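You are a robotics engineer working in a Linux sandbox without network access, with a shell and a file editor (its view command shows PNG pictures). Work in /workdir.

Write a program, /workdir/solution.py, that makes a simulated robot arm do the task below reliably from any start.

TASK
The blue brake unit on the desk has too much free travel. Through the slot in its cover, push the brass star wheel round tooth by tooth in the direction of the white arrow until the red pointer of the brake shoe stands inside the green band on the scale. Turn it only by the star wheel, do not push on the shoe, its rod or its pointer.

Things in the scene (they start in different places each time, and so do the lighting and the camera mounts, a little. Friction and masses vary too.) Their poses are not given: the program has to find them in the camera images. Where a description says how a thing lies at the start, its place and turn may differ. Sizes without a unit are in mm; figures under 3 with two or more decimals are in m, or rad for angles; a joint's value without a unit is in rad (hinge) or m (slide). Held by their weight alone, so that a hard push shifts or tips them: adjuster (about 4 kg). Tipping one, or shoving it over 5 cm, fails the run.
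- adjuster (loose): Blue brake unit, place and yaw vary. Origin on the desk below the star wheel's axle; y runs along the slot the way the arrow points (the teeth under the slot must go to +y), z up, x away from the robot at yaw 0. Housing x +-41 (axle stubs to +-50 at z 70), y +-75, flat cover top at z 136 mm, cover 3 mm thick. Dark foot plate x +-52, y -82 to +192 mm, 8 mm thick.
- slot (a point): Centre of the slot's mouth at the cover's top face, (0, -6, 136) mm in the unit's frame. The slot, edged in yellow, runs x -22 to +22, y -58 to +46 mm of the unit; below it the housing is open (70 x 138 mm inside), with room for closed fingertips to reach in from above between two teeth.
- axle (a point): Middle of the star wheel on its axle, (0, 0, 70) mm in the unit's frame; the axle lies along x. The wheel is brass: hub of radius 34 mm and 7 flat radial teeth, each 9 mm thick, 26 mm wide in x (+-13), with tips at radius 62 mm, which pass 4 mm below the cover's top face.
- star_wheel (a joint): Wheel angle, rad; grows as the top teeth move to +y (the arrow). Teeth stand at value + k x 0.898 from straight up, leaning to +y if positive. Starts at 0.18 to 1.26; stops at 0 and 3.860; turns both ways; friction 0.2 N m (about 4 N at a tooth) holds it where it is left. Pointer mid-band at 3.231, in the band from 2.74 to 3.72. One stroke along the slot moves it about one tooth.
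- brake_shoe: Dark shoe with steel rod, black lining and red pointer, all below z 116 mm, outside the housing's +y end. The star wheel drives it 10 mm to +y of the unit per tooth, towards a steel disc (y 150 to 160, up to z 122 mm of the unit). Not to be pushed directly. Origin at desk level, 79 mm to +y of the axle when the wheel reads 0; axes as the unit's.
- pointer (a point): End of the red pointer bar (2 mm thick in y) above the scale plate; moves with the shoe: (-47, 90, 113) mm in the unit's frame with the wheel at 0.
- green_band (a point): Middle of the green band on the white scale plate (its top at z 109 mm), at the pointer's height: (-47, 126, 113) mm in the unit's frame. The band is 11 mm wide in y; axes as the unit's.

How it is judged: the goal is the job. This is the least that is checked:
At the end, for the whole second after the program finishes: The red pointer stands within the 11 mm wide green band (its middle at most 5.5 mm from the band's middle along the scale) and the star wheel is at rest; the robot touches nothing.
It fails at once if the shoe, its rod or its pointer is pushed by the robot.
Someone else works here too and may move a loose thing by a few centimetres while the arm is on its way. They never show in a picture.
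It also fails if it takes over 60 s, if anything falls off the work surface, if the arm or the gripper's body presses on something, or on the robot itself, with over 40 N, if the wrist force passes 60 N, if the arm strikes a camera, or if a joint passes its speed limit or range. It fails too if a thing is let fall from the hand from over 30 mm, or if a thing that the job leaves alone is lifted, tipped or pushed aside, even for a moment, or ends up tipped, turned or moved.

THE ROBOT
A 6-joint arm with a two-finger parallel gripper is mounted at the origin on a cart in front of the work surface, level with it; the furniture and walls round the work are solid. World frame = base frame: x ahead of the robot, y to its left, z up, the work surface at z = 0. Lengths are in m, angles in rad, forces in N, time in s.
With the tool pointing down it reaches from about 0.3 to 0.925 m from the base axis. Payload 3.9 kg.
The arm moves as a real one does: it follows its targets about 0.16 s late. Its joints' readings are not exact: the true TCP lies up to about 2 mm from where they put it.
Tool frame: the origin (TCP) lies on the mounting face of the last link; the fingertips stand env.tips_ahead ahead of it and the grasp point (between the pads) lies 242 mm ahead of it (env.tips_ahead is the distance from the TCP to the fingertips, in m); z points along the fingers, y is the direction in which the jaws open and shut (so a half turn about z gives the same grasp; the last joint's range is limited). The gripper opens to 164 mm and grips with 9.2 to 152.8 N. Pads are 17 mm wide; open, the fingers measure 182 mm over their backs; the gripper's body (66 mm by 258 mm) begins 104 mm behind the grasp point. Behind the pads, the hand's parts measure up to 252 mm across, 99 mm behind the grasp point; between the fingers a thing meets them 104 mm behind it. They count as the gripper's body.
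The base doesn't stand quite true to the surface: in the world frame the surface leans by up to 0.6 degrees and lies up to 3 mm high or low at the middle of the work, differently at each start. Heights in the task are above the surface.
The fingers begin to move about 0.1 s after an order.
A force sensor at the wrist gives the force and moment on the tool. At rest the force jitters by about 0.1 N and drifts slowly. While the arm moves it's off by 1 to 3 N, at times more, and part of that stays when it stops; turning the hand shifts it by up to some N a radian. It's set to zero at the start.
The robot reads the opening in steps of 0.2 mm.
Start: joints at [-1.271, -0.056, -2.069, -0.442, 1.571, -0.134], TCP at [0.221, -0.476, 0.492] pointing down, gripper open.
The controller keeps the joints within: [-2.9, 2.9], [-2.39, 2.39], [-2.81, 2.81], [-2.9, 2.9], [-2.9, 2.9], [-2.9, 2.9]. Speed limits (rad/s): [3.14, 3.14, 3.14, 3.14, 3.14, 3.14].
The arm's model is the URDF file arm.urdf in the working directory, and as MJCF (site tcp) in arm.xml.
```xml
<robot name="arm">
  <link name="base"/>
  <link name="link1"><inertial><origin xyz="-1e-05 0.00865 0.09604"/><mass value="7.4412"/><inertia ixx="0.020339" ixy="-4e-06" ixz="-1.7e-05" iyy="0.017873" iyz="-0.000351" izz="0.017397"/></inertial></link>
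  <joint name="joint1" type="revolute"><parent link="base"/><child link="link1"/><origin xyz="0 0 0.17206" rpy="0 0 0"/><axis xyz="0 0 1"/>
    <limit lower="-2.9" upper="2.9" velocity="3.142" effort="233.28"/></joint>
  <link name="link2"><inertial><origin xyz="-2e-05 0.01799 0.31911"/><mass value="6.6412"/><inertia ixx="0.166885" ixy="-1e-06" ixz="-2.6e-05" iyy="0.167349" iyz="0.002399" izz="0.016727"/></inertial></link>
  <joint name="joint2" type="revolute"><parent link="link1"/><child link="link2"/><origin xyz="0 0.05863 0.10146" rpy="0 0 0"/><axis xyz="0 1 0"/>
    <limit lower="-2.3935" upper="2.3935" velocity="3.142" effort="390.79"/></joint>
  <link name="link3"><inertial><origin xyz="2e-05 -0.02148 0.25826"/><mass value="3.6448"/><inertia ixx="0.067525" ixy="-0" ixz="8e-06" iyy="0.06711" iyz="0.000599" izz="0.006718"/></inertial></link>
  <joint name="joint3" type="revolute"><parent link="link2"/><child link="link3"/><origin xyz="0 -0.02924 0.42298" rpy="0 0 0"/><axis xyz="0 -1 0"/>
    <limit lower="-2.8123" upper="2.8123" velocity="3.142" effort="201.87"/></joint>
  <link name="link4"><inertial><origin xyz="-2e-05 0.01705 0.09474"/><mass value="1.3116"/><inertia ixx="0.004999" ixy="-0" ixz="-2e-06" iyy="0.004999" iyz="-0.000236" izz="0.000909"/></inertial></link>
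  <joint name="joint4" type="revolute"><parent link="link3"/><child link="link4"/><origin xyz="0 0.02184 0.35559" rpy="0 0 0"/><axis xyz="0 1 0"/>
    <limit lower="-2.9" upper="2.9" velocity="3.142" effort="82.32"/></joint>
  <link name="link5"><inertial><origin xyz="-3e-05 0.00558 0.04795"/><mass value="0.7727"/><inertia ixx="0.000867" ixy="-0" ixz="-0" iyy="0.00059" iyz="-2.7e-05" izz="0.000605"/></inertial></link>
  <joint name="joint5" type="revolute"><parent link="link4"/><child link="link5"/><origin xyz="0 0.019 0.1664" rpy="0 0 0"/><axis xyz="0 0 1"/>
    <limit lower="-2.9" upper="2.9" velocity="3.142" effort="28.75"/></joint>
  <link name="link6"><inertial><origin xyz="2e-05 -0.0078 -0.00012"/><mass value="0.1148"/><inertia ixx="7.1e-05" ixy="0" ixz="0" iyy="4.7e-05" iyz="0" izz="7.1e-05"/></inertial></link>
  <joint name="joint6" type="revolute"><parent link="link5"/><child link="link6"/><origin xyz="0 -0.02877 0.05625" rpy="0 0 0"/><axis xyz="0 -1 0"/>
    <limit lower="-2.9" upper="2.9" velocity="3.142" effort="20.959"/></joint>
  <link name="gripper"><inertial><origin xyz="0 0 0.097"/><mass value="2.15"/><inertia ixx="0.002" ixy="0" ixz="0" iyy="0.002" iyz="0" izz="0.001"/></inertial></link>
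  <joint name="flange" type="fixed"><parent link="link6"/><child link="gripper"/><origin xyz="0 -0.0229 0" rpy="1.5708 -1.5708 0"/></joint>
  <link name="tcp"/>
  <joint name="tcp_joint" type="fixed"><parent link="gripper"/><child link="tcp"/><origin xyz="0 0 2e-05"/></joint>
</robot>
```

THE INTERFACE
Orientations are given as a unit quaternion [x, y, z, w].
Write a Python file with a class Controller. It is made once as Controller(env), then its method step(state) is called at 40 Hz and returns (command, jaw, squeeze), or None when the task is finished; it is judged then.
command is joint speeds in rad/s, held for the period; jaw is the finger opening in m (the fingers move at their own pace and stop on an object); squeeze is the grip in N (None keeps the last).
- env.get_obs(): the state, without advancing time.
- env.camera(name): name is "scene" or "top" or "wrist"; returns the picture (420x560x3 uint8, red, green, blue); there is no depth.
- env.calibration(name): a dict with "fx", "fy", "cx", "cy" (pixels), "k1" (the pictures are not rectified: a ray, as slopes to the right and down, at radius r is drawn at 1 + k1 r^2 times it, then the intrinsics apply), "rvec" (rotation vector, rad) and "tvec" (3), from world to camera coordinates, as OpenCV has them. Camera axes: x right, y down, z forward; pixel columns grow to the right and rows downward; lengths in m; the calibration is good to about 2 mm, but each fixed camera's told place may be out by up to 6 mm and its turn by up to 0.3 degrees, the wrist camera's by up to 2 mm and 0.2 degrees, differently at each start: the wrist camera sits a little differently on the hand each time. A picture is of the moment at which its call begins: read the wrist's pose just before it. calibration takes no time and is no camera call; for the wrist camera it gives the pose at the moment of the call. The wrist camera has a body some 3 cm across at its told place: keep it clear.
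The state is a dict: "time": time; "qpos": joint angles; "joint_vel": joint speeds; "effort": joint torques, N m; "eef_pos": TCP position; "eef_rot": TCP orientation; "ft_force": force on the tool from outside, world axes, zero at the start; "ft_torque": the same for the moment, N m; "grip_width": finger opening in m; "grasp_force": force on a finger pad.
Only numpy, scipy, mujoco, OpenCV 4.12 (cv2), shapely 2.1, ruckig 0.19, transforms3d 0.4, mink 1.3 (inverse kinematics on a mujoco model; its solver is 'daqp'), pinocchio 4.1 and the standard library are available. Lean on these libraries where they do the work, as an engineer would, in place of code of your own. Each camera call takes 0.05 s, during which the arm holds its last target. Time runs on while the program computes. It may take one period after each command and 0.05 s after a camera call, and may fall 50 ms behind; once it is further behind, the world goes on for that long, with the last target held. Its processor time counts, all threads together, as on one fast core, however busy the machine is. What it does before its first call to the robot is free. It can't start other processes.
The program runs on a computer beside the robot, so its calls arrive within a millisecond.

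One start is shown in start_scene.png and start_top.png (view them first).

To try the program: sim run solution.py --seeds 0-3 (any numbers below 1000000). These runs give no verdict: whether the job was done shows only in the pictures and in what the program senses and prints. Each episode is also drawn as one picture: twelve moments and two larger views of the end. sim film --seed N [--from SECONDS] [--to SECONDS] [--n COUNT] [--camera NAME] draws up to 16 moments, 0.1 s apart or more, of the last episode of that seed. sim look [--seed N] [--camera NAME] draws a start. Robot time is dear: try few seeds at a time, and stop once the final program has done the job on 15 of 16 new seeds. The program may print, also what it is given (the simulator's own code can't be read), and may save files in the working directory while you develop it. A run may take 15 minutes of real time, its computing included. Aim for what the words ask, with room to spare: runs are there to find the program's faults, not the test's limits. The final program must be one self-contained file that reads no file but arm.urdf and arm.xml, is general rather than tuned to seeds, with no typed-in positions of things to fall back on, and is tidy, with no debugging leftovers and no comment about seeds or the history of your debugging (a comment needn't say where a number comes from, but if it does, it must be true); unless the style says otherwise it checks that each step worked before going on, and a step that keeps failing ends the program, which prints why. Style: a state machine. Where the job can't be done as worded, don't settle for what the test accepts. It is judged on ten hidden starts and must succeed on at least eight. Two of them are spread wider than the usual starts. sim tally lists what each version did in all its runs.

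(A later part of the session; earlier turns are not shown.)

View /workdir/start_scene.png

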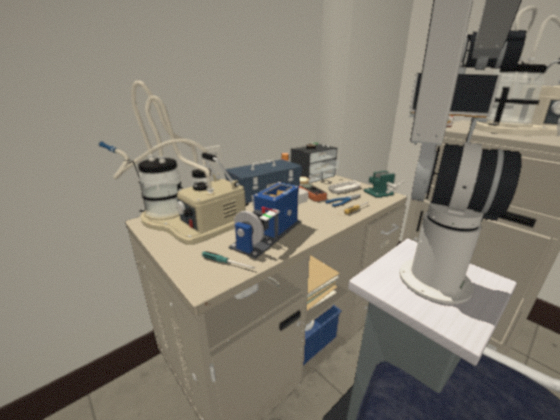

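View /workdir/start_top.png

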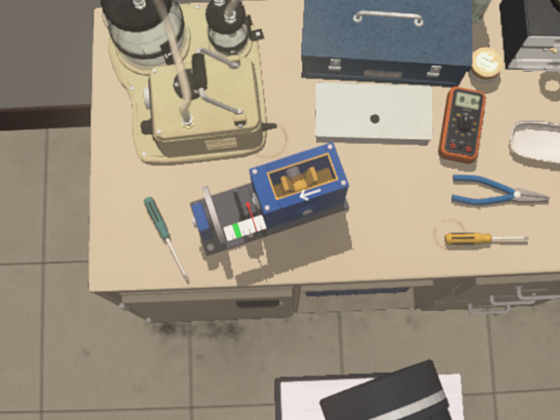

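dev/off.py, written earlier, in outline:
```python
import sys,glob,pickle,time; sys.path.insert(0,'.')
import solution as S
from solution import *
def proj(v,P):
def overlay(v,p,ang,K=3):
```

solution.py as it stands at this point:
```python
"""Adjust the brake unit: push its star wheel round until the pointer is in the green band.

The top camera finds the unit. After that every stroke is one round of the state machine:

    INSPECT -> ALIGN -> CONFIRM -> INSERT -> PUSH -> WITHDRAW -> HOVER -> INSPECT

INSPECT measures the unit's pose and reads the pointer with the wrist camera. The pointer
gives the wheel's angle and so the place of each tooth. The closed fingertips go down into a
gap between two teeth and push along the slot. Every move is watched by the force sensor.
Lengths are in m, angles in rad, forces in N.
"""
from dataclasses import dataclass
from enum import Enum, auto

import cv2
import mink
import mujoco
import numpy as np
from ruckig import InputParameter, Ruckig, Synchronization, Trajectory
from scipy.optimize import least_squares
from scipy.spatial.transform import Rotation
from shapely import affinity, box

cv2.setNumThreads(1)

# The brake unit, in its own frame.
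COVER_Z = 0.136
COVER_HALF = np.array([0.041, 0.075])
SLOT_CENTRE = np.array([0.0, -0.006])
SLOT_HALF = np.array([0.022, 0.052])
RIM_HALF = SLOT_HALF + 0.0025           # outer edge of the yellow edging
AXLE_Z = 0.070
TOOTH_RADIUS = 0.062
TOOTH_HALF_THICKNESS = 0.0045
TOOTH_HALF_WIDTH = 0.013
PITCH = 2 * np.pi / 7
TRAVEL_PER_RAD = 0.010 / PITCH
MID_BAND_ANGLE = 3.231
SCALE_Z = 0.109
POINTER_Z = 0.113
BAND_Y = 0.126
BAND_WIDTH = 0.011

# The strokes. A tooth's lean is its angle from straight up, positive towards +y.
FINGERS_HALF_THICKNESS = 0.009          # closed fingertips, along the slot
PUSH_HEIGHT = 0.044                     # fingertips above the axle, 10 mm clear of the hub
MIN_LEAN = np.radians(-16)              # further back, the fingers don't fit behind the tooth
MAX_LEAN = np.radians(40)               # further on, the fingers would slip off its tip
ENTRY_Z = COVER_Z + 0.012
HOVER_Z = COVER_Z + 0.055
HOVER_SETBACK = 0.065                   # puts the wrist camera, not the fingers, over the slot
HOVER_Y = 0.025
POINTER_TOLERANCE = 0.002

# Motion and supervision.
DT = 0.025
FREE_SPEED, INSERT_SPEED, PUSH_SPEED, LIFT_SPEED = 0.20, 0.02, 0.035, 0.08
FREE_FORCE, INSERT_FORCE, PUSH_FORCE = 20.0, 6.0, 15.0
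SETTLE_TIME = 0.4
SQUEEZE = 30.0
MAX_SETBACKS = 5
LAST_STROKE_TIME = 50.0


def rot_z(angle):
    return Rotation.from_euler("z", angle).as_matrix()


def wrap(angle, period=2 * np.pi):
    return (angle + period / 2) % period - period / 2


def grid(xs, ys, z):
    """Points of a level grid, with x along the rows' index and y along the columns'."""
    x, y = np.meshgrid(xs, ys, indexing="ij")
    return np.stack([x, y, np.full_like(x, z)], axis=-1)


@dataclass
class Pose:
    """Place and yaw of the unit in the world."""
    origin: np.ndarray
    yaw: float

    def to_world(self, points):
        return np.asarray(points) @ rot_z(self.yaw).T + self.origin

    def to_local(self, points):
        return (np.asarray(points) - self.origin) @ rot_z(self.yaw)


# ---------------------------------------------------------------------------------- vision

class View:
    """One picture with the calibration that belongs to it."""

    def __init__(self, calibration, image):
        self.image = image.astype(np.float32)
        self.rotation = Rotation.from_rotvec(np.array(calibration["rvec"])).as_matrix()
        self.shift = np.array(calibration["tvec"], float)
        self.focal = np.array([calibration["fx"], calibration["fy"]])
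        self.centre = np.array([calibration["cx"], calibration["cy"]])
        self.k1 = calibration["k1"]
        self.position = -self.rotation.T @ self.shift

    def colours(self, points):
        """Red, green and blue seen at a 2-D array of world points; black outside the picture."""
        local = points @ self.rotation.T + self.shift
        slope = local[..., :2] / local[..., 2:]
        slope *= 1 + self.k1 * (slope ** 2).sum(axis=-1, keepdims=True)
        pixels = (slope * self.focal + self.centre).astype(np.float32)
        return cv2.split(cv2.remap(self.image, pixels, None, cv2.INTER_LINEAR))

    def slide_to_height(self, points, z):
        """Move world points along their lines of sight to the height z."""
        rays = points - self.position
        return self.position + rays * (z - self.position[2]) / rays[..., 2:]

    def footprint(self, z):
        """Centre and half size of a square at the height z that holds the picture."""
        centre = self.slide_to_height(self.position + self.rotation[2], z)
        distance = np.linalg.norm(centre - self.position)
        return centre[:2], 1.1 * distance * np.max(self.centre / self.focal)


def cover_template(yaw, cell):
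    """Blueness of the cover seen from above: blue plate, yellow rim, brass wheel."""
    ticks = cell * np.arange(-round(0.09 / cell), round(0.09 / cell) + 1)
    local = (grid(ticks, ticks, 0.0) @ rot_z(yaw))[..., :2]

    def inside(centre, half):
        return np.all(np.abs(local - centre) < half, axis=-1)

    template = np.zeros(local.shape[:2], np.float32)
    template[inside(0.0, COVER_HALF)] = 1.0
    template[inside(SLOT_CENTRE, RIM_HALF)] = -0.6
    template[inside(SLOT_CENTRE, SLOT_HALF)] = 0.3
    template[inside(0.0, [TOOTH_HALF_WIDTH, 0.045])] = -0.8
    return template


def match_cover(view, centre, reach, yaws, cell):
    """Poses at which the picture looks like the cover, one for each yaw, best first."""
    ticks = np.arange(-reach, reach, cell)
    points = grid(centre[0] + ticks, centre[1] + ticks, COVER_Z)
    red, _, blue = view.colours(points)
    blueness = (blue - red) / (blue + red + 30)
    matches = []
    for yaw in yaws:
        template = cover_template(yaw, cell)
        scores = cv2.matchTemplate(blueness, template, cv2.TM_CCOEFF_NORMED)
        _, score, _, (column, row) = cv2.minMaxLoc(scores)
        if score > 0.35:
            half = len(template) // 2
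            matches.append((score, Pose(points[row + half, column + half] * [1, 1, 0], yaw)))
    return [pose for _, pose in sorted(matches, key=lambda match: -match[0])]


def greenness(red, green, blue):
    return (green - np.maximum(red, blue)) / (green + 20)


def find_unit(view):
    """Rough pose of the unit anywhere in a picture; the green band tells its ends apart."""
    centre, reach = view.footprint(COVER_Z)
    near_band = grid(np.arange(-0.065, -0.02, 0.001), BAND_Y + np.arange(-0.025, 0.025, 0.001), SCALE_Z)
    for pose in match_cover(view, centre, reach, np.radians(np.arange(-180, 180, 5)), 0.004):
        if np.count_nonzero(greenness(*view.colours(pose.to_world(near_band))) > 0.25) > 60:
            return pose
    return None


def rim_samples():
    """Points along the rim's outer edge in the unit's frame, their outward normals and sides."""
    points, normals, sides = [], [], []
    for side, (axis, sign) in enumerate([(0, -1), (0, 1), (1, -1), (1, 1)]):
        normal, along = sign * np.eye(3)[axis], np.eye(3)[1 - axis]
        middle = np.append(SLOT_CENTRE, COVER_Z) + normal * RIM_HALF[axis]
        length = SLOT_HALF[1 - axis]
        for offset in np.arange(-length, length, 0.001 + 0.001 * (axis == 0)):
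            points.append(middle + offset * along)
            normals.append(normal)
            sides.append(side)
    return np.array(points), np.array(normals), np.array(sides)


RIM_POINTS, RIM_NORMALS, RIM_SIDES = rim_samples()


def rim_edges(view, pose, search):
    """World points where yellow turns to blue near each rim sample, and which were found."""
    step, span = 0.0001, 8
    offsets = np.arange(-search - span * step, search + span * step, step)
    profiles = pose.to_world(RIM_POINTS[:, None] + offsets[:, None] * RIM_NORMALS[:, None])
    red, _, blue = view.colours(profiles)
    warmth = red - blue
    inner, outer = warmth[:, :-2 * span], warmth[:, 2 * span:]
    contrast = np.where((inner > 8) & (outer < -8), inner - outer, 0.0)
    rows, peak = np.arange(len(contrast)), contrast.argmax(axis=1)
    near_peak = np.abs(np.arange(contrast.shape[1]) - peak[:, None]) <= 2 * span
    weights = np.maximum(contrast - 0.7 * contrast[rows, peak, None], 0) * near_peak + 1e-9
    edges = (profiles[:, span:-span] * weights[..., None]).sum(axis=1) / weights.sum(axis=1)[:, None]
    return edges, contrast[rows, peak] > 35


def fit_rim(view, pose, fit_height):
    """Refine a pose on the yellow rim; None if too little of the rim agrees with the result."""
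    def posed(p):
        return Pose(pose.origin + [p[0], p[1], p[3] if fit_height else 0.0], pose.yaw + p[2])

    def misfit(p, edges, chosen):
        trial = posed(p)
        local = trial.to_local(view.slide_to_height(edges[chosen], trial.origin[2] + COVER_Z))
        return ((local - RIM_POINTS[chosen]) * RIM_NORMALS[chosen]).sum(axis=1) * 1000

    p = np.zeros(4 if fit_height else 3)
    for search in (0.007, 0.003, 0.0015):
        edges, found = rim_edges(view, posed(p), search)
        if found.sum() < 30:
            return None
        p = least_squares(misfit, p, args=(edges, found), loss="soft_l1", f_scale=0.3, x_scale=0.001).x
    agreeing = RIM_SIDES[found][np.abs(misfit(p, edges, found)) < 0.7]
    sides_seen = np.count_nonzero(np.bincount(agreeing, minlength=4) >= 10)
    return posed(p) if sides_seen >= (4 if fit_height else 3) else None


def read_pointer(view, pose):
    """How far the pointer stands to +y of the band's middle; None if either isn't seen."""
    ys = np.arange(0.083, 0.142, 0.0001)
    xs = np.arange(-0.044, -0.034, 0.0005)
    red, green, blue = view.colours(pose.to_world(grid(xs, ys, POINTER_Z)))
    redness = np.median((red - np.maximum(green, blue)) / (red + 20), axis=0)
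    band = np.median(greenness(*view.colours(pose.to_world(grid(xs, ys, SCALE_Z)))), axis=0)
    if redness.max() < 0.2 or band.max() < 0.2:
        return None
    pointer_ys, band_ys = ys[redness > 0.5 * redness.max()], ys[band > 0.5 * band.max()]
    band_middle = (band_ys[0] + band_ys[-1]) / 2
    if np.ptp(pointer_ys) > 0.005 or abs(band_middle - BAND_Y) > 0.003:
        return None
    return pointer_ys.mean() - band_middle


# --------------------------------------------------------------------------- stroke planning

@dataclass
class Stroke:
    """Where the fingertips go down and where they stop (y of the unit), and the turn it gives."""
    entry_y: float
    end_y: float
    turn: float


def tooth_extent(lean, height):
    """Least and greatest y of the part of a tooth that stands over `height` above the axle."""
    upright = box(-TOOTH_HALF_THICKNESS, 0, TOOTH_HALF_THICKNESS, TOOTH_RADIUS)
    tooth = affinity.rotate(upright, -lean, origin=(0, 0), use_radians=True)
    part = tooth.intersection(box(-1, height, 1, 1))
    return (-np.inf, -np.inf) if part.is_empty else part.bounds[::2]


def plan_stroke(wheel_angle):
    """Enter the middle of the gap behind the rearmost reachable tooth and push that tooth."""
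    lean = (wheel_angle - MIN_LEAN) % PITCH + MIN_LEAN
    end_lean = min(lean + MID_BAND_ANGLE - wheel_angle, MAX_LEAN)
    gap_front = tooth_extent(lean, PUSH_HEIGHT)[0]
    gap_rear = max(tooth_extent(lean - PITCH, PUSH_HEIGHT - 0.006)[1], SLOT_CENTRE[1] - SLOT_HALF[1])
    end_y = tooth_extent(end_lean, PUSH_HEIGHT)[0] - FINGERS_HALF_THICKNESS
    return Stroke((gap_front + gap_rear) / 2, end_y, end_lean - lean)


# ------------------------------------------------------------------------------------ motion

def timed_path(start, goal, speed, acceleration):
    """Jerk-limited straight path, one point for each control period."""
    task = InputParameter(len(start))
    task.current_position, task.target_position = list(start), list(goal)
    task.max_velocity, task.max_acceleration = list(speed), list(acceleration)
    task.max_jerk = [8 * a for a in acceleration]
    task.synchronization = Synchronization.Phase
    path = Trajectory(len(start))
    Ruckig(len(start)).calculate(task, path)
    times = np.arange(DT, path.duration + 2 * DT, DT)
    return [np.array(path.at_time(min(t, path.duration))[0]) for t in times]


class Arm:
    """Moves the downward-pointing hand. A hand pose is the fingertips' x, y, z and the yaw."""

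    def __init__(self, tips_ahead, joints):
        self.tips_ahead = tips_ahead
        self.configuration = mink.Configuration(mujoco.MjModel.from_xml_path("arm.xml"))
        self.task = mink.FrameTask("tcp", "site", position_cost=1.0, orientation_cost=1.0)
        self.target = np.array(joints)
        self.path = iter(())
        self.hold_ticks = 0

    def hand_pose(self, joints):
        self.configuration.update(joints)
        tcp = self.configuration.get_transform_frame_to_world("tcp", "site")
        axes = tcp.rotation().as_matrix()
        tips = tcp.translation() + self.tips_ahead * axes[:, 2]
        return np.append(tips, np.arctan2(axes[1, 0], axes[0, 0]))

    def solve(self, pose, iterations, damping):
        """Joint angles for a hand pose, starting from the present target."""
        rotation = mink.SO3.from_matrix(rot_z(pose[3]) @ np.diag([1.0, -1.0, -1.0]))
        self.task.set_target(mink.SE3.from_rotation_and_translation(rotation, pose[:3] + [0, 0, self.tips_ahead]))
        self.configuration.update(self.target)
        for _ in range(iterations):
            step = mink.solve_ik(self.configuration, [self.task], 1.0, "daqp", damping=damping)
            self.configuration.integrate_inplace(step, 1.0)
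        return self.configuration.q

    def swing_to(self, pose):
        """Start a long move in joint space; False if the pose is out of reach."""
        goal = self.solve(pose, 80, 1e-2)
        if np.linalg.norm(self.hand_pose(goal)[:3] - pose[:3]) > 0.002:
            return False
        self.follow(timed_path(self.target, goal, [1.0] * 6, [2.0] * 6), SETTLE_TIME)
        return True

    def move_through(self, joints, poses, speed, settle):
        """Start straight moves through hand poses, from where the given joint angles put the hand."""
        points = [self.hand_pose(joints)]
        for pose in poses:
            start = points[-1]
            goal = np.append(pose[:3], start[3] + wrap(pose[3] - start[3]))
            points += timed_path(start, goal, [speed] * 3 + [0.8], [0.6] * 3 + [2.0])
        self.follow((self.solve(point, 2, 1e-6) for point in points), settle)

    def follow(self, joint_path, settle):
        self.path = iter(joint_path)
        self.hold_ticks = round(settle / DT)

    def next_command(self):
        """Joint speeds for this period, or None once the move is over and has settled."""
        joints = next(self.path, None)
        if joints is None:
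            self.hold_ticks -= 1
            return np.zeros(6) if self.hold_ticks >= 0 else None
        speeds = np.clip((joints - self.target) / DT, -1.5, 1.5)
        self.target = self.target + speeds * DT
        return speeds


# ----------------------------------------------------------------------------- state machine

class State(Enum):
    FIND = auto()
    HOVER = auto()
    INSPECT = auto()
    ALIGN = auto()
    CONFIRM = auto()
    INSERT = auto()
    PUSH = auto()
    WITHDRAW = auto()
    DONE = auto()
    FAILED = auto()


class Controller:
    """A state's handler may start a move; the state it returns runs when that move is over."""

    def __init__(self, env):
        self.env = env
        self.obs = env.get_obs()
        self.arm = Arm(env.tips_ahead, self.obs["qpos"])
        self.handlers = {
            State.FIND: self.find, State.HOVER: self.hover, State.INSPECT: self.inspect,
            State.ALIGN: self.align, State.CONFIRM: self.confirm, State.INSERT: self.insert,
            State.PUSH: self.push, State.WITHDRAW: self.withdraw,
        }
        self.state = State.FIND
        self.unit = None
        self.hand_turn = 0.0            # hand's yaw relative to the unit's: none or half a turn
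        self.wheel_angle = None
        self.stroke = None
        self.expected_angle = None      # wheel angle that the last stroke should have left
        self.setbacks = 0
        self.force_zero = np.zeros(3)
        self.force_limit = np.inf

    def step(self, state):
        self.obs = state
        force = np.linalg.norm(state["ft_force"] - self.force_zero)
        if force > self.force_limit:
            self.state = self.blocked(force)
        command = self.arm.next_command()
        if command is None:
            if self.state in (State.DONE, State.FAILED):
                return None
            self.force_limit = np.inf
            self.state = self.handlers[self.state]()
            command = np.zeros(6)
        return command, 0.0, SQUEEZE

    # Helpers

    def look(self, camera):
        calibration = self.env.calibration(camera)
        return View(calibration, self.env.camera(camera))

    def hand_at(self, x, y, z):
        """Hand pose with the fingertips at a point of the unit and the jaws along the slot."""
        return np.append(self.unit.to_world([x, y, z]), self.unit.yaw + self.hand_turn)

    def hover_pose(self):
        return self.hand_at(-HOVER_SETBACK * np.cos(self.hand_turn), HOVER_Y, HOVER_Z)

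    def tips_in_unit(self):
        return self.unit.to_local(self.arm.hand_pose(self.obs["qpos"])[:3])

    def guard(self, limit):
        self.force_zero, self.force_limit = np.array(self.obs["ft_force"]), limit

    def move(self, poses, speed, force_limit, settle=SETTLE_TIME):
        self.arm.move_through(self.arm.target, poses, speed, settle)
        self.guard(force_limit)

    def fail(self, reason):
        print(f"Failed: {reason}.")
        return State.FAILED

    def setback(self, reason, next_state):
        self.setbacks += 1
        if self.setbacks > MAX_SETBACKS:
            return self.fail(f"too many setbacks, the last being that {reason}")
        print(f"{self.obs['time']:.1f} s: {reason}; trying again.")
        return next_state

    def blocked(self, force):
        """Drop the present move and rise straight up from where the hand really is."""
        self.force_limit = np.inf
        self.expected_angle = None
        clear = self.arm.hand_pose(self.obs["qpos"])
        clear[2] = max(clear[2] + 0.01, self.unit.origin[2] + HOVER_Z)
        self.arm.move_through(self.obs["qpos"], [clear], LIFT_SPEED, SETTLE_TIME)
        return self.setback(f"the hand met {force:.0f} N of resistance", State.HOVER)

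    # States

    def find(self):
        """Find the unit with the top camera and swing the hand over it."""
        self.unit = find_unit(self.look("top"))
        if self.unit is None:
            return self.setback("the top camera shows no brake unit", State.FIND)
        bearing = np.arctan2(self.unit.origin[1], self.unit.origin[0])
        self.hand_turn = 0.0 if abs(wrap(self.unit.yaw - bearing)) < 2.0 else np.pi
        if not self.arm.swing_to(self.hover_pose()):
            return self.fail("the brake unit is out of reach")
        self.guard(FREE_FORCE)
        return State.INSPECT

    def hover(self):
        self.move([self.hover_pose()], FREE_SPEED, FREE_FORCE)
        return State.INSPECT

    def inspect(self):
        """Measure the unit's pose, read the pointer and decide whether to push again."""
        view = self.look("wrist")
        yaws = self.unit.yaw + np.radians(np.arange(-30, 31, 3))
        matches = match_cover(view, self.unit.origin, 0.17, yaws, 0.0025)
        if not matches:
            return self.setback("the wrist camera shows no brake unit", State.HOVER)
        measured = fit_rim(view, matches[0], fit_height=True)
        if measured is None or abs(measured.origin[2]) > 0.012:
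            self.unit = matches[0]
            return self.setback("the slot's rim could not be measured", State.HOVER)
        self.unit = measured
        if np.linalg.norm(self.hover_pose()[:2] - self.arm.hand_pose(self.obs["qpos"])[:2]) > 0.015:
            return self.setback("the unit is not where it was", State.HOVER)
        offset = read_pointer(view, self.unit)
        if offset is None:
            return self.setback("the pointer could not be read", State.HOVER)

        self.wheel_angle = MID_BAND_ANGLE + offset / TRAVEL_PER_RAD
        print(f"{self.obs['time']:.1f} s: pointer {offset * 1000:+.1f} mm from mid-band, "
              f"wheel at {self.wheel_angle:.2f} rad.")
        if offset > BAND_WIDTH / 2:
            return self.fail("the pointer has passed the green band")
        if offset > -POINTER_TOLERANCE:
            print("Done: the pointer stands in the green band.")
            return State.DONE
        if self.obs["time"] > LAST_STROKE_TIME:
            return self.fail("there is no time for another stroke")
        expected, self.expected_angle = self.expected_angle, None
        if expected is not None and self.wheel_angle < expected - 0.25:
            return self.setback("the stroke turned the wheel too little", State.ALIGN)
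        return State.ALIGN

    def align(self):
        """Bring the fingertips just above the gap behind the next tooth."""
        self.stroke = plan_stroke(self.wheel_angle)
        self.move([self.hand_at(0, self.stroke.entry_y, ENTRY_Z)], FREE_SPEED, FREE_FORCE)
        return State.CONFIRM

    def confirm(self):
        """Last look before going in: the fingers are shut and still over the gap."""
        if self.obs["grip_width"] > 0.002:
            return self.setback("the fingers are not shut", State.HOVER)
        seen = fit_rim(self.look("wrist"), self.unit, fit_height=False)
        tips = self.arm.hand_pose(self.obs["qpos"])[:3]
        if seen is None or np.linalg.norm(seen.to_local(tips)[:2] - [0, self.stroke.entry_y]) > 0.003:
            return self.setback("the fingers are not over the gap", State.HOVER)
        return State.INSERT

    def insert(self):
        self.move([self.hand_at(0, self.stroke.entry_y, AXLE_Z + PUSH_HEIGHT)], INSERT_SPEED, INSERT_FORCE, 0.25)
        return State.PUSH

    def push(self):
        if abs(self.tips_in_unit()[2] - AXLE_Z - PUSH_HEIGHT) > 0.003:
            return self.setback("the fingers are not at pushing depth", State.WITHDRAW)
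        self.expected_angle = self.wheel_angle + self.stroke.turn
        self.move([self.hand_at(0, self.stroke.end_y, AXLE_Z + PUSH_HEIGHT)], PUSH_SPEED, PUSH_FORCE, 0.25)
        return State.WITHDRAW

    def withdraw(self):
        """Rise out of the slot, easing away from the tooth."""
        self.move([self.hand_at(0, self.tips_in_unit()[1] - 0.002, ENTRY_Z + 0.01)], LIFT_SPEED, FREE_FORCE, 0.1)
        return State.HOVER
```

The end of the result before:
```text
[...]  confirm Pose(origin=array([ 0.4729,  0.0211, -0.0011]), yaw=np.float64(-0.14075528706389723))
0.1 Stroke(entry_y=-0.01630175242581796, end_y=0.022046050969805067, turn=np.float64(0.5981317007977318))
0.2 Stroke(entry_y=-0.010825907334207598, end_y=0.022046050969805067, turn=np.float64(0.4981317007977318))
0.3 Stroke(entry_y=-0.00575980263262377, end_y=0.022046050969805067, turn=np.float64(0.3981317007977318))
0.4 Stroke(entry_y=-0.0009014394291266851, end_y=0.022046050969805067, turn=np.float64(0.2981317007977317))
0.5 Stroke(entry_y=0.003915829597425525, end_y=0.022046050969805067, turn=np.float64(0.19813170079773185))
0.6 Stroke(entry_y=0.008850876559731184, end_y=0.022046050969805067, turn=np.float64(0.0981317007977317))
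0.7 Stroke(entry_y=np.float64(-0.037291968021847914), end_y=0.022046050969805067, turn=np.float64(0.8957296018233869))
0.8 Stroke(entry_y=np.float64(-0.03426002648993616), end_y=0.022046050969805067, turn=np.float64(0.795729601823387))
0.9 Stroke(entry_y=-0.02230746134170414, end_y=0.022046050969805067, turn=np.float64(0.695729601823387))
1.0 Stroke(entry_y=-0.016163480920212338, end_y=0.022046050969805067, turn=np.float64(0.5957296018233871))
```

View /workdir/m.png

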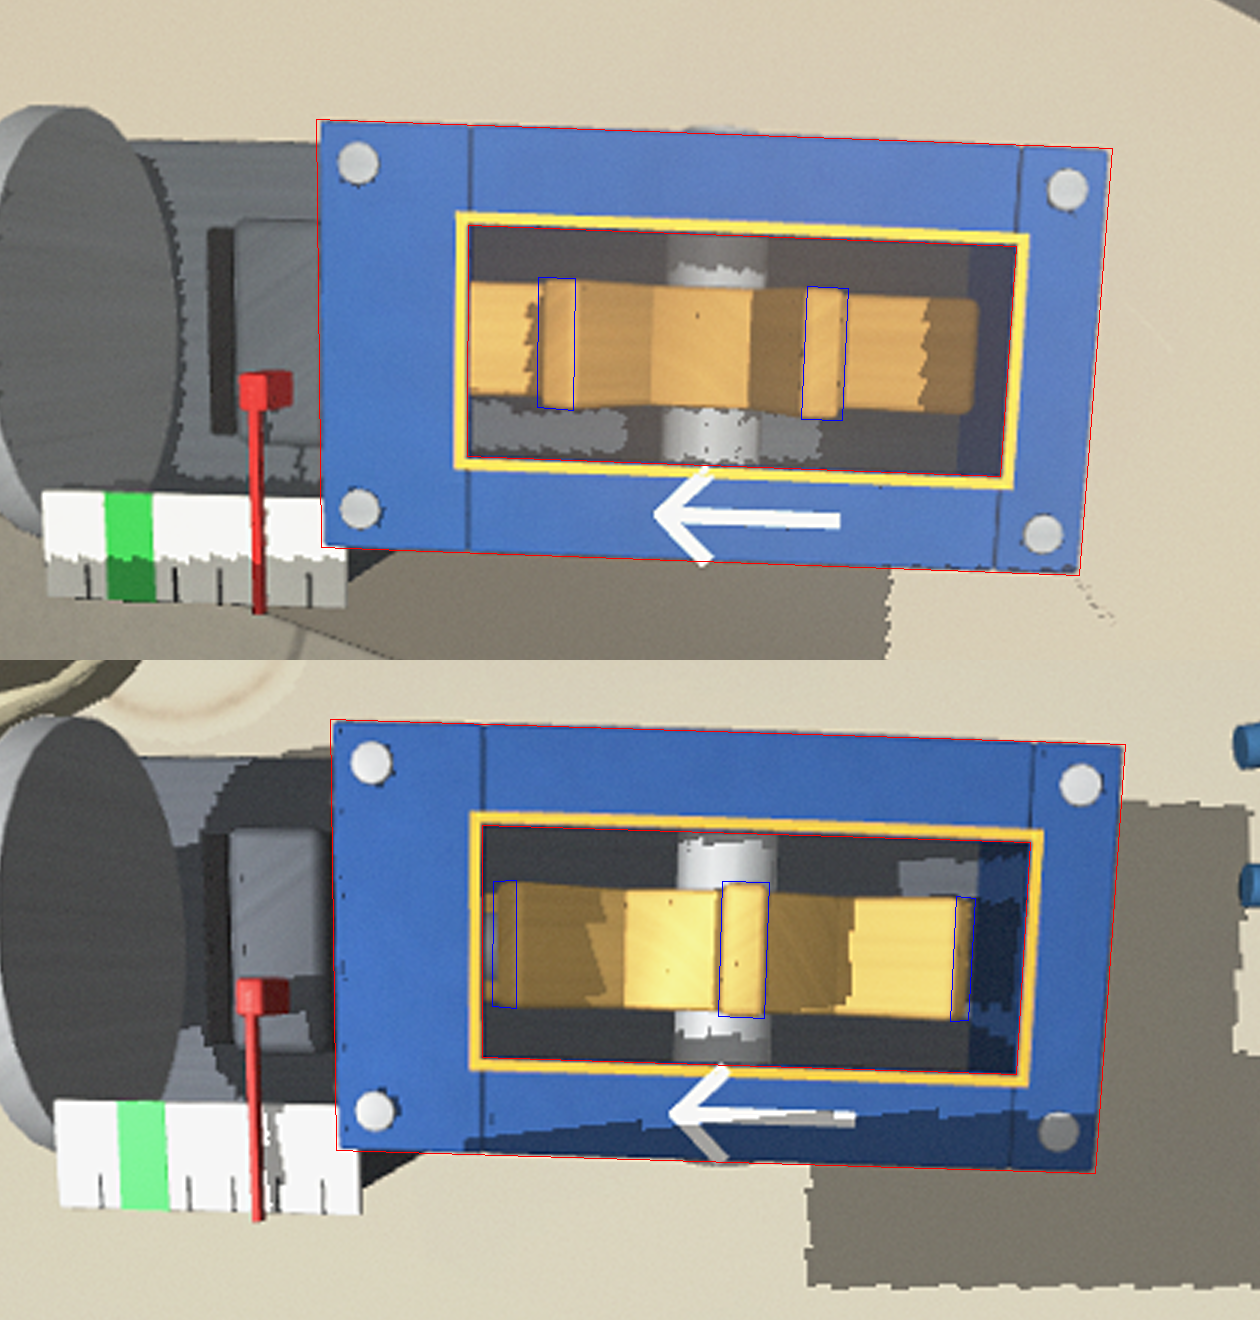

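```bash
cd /workdir; sed -i 's/near_band))) > 0.25/near_band))) > 0.15/; s/band.max() < 0.2:/band.max() < 0.1:/' solution.py
cat > dev/wrap.txt <<'E'

import pickle
_C=Controller
class Controller(_C):
    def __init__(s,env):
        super().__init__(env); s.log=[]; s.pics=[]
    def look(s,c):
        cal=s.env.calibration(c); im=s.env.camera(c); s.pics.append((cal,im,s.state.name,s.unit,s.obs['time'])); return View(cal,im)
    def step(s,st):
        r=super().step(st)
        if s.unit is not None: s.log.append((st['time'],s.state.value,*s.tips_in_unit(),*((st['ft_force']-s.force_zero)@rot_z(s.unit.yaw)),s.expected_angle or 0))
        if r is None:
            pics=[(a,b,c,None if u is None else (u.origin,u.yaw),t) for a,b,c,u,t in s.pics]
            n='/workdir/dev/r_%d.pkl'%(abs(s.unit.origin[0])*1e5); print(n,s.unit); pickle.dump((np.array(s.log),pics),open(n,'wb'))
        return r
E
cat solution.py dev/wrap.txt > dev/w.py; sim run dev/w.py --seeds 2-3
```

```text
seed 2: ran (31.59 s, 0.34 s of it while the program computed)
  peaks (forces smoothed over 0.04 s; joint_speed as a share of its limit): {'wrist_N': 7.26, 'joint_speed': 0.32}; upsets: ['adjuster was moved 19 mm at 3.0 s']
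  printed:
    2.5 s: pointer -26.7 mm from mid-band, wheel at 0.83 rad.
    3.9 s: the fingers are not over the gap; trying again.
    5.3 s: the unit is not where it was; trying again.
    6.4 s: pointer -26.8 mm from mid-band, wheel at 0.83 rad.
    14.3 s: pointer -18.4 mm from mid-band, wheel at 1.58 rad.
    22.4 s: pointer -8.3 mm from mid-band, wheel at 2.49 rad.
    30.2 s: pointer -0.0 mm from mid-band, wheel at 3.23 rad.
    Done: the pointer stands in the green band.
    /workdir/dev/r_47316.pkl Pose(origin=array([ 0.47316618,  0.02159611, -0.00112947]), yaw=np.float64(-0.1412873096547035))
seed 3: ran (36.55 s, 0.25 s of it while the program computed)
  peaks (forces smoothed over 0.04 s; joint_speed as a share of its limit): {'wrist_N': 6.96, 'joint_speed': 0.32}; upsets: ['adjuster was moved 25 mm at 1.5 s']
  printed:
    2.6 s: the unit is not where it was; trying again.
    3.8 s: pointer -32.7 mm from mid-band, wheel at 0.30 rad.
    11.0 s: pointer -28.5 mm from mid-band, wheel at 0.68 rad.
    19.2 s: pointer -18.5 mm from mid-band, wheel at 1.57 rad.
    27.3 s: pointer -8.6 mm from mid-band, wheel at 2.46 rad.
    35.2 s: pointer -0.2 mm from mid-band, wheel at 3.21 rad.
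    Done: the pointer stands in the green band.
    /workdir/dev/r_46761.pkl Pose(origin=array([ 4.67616301e-01,  1.05173742e-01, -3.67197952e-04]), yaw=np.float64(0.12993847691271163))
seed 2 drawn, picture: /workdir/pics/film_5_2.png
seed 3 drawn, picture: /workdir/pics/film_5_3.png
2 run
```

View /workdir/pics/film_5_3.png

```bash
cd /workdir; cat > dev/an.py <<'E'
import sys; sys.path.insert(0,'dev')
from off import *
log,pics=pickle.load(open(sys.argv[1],'rb'))
for r in log[(log[:,0]>float(sys.argv[2]))&(log[:,0]<float(sys.argv[3]))][::5]: print('%.2f %s'%(r[0],State(int(r[1])).name),(r[2:5]*1e3).round(1),r[5:8].round(1))
out=[]
for c,im,n,u,t in pics:
    if n=='INSPECT':
        v=View(c,im); u=Pose(*u); m=match_cover(v,u.origin,.17,u.yaw+np.radians(np.arange(-30,31,3)),.0025); p=fit_rim(v,m[0],True); o=read_pointer(v,p); print(t,p,o)
        out.append(overlay(v,p,MID_BAND_ANGLE+o/TRAVEL_PER_RAD,2))
out=out[-4:]
cv2.imwrite('m.png',np.vstack([np.hstack(out[:2]),np.hstack(out[2:])]))
E
python3 dev/an.py dev/r_46761.pkl 11 19.5
```

View /workdir/m.png

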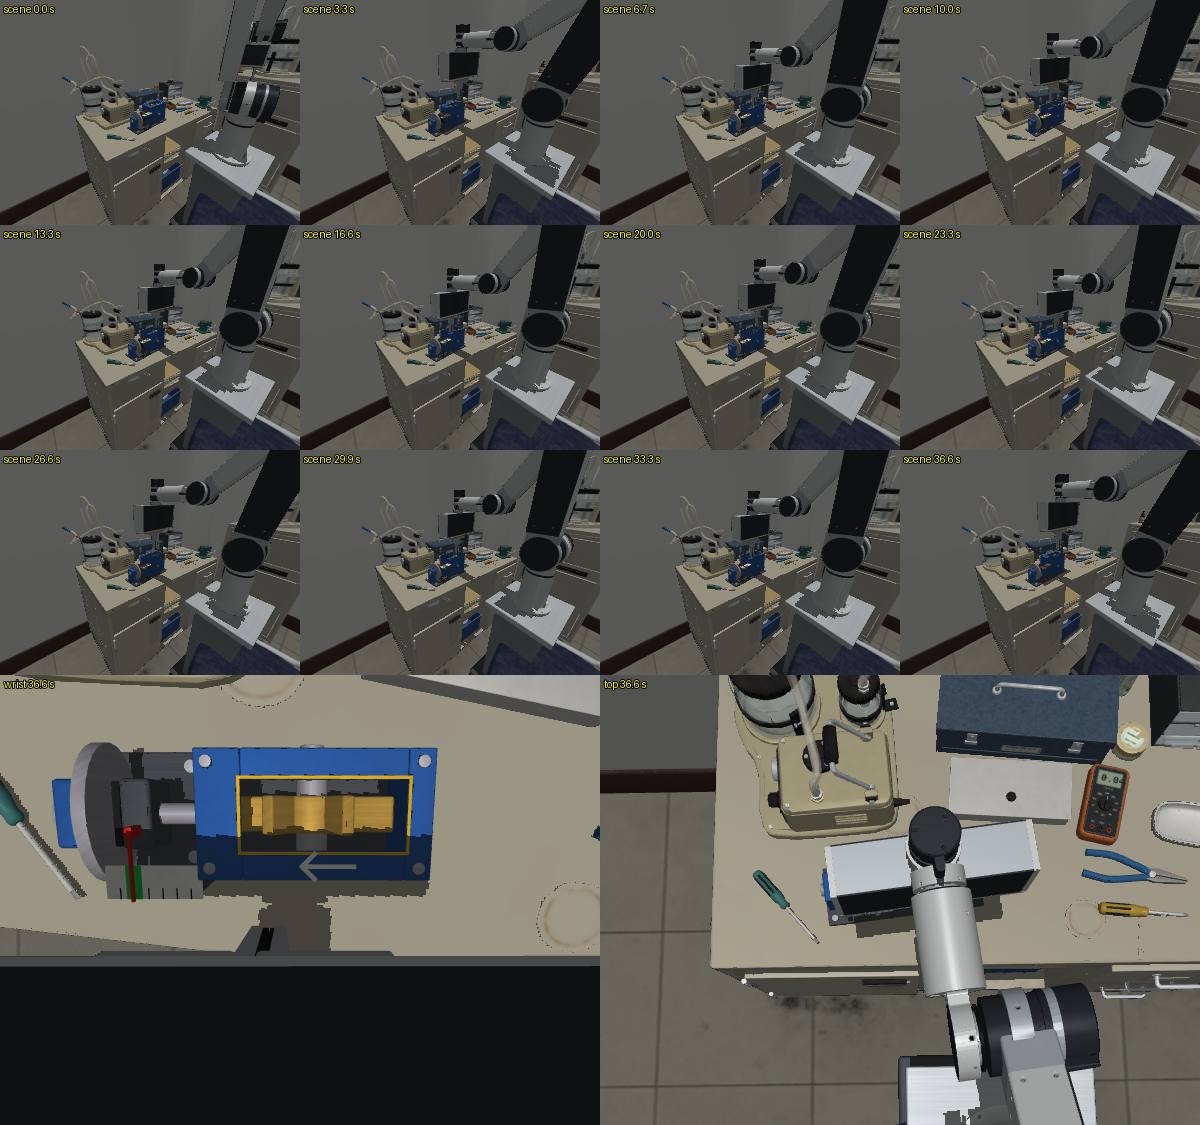

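```text
11.12 CONFIRM [-64.8  25.  191.2] [0. 0. 0.]
11.25 CONFIRM [-64.8  25.  191.3] [-0.2 -0.   0. ]
11.38 CONFIRM [-64.5  24.7 190.9] [-0.7  0.9  0.7]
11.50 CONFIRM [-59.6  20.  187.3] [-1.3  1.2  0.8]
11.62 CONFIRM [-47.9   8.4 179. ] [-0.6  1.1  0.1]
11.75 CONFIRM [-30.8  -7.9 167.8] [ 0.6 -0.  -0.7]
11.88 CONFIRM [-15.2 -23.5 157.1] [ 1.4 -0.6 -0.6]
12.00 CONFIRM [ -5.6 -33.2 150.4] [ 0.9 -0.5 -1.2]
12.12 CONFIRM [ -1.6 -36.8 148.5] [ 0.3 -0.3 -0.1]
12.25 CONFIRM [ -0.4 -37.7 148.3] [-0.  -0.1  0.1]
12.38 CONFIRM [ -0.  -37.9 148.3] [-0.3 -0.   0. ]
12.55 PUSH [  0.1 -38.  148.3] [ 0.  -0.1  0. ]
12.68 PUSH [  0.2 -38.1 148.3] [ 0.2  0.  -0.1]
12.80 PUSH [  1.  -38.2 148.1] [0.3 0.  0.6]
12.93 PUSH [  1.1 -38.2 146.1] [ 0.4  0.1 -0.4]
13.05 PUSH [  0.6 -38.1 143.3] [ 0.2  0.1 -0.1]
13.18 PUSH [  0.4 -38.1 140.6] [ 0.3  0.1 -0. ]
13.30 PUSH [  0.3 -38.  138.1] [-0.2 -0.2 -0.1]
13.43 PUSH [  0.3 -38.  135.5] [-0.  -0.1  0.3]
13.55 PUSH [  0.2 -38.  133. ] [ 0.   0.1 -0.2]
13.68 PUSH [  0.2 -38.  130.5] [0.3 0.  0. ]
13.80 PUSH [  0.2 -38.  128. ] [-0.3 -0.1  0.6]
13.93 PUSH [  0.2 -38.  125.5] [0.2 0.2 0.1]
14.05 PUSH [  0.2 -38.  123. ] [-0.4  0.5  0.5]
14.18 PUSH [  0.2 -38.  120.5] [0.2 0.1 0.1]
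14.30 PUSH [  0.3 -38.  118. ] [ 0.4  0.2 -0. ]
14.43 PUSH [  0.2 -38.  115.6] [ 0.4 -0.2 -0.1]
14.55 PUSH [  0.2 -38.  114.5] [-0.1  0.  -0.1]
14.68 PUSH [  0.2 -38.  114.4] [-0.3  0.  -0. ]
14.80 WITHDRAW [  0.2 -38.  114.3] [ 0.1 -0.1 -0.1]
14.93 WITHDRAW [  0.2 -37.9 114.3] [-0.1 -0.7 -0.1]
15.05 WITHDRAW [  0.2 -35.6 114.3] [-0.4 -1.  -0.2]
15.18 WITHDRAW [  0.1 -31.4 114.1] [ 0.8 -0.3  0.6]
15.30 WITHDRAW [  0.1 -27.5 114.2] [-0.8 -5.9  5.8]
15.43 WITHDRAW [  0.1 -23.2 114.3] [ 0.5 -4.9  4.8]
15.55 WITHDRAW [  0.2 -18.5 114.4] [ 0.5 -4.5  3.8]
15.68 WITHDRAW [  0.3 -13.7 114.4] [ 1.2 -3.8  4.1]
15.80 WITHDRAW [  0.3  -9.2 114.3] [ 1.9 -5.1  3. ]
15.93 WITHDRAW [  0.3  -4.8 114.2] [ 4.2 -5.5 -0.9]
16.05 WITHDRAW [ -0.1  -0.4 113.9] [ 2.6 -5.6 -2.7]
16.18 WITHDRAW [ -0.5   4.  113.6] [ 1.4 -6.1 -2.2]
16.30 WITHDRAW [ -0.7   8.4 113.4] [ 0.5 -5.8 -0.9]
16.43 WITHDRAW [ -0.6  12.8 113.4] [-0.4 -5.7 -1. ]
16.55 WITHDRAW [ -0.6  17.2 113.5] [ 0.3 -5.3 -0.9]
16.68 WITHDRAW [ -0.4  20.5 113.7] [-0.5 -4.7 -0.4]
16.80 WITHDRAW [ -0.2  21.6 113.9] [-0.6 -4.6 -0.7]
16.93 HOVER [ -0.1  21.9 114. ] [-0.2  0.1  0. ]
17.05 HOVER [ -0.1  22.  114. ] [-0.5  0.3  0.2]
17.18 HOVER [  0.   22.5 115.1] [ 1.6  4.2 -0.9]
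17.30 HOVER [  0.1  22.9 121.2] [ 1.6  4.1 -0.4]
17.43 HOVER [  0.3  22.6 130.4] [0.8 4.2 0.1]
17.55 HOVER [  0.4  22.1 140.3] [1.1 4.4 0.3]
17.68 HOVER [  0.4  21.5 150. ] [1.6 3.9 1.3]
17.80 HOVER [  0.5  20.8 156.1] [1.6 4.6 1.5]
17.93 INSPECT [  0.2  20.3 157.7] [0.5 0.3 0.1]
18.05 INSPECT [  0.1  20.  158.1] [ 0.3 -0.  -0.2]
18.18 INSPECT [ -0.5  20.  159.5] [ 1.9 -0.7 -0.1]
18.30 INSPECT [ -7.6  20.1 163.2] [ 2.1  0.6 -0.4]
18.43 INSPECT [-22.2  21.  170.7] [ 0.1  0.2 -0.5]
18.55 INSPECT [-40.1  22.5 180.1] [0.7 0.7 0.1]
18.68 INSPECT [-54.3  23.7 187.5] [-1.3  0.6  0.2]
18.80 INSPECT [-61.5  24.3 190.8] [-0.4  0.2  0.2]
18.93 INSPECT [-63.9  24.7 191.3] [0.1 0.1 0.2]
19.05 INSPECT [-64.5  24.8 191.2] [ 0.2  0.  -0.2]
19.18 ALIGN [-64.7  24.9 191.2] [ 0.2 -0.1 -0.1]
19.35 CONFIRM [-64.8  25.  191.2] [-0.3  0.   0. ]
19.48 CONFIRM [-64.7  24.9 191.1] [-0.8  0.4  0.1]
2.575 Pose(origin=array([ 0.4673,  0.105 , -0.0004]), yaw=np.float64(0.1307480131278251)) -0.03280000000000095
3.7667 Pose(origin=array([ 0.4676,  0.1052, -0.0003]), yaw=np.float64(0.1301225867405889)) -0.03270000000000091
10.9667 Pose(origin=array([ 0.4676,  0.1052, -0.0003]), yaw=np.float64(0.1299930829022481)) -0.028450000000000822
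19.175 Pose(origin=array([ 0.4676,  0.1052, -0.0003]), yaw=np.float64(0.12988162927400138)) -0.018450000000000535
27.3 Pose(origin=array([ 0.4676,  0.1052, -0.0003]), yaw=np.float64(0.12986271664344584)) -0.008600000000000246
35.175 Pose(origin=array([ 0.4676,  0.1052, -0.0004]), yaw=np.float64(0.12993847691271163)) -0.00020000000000000573
```

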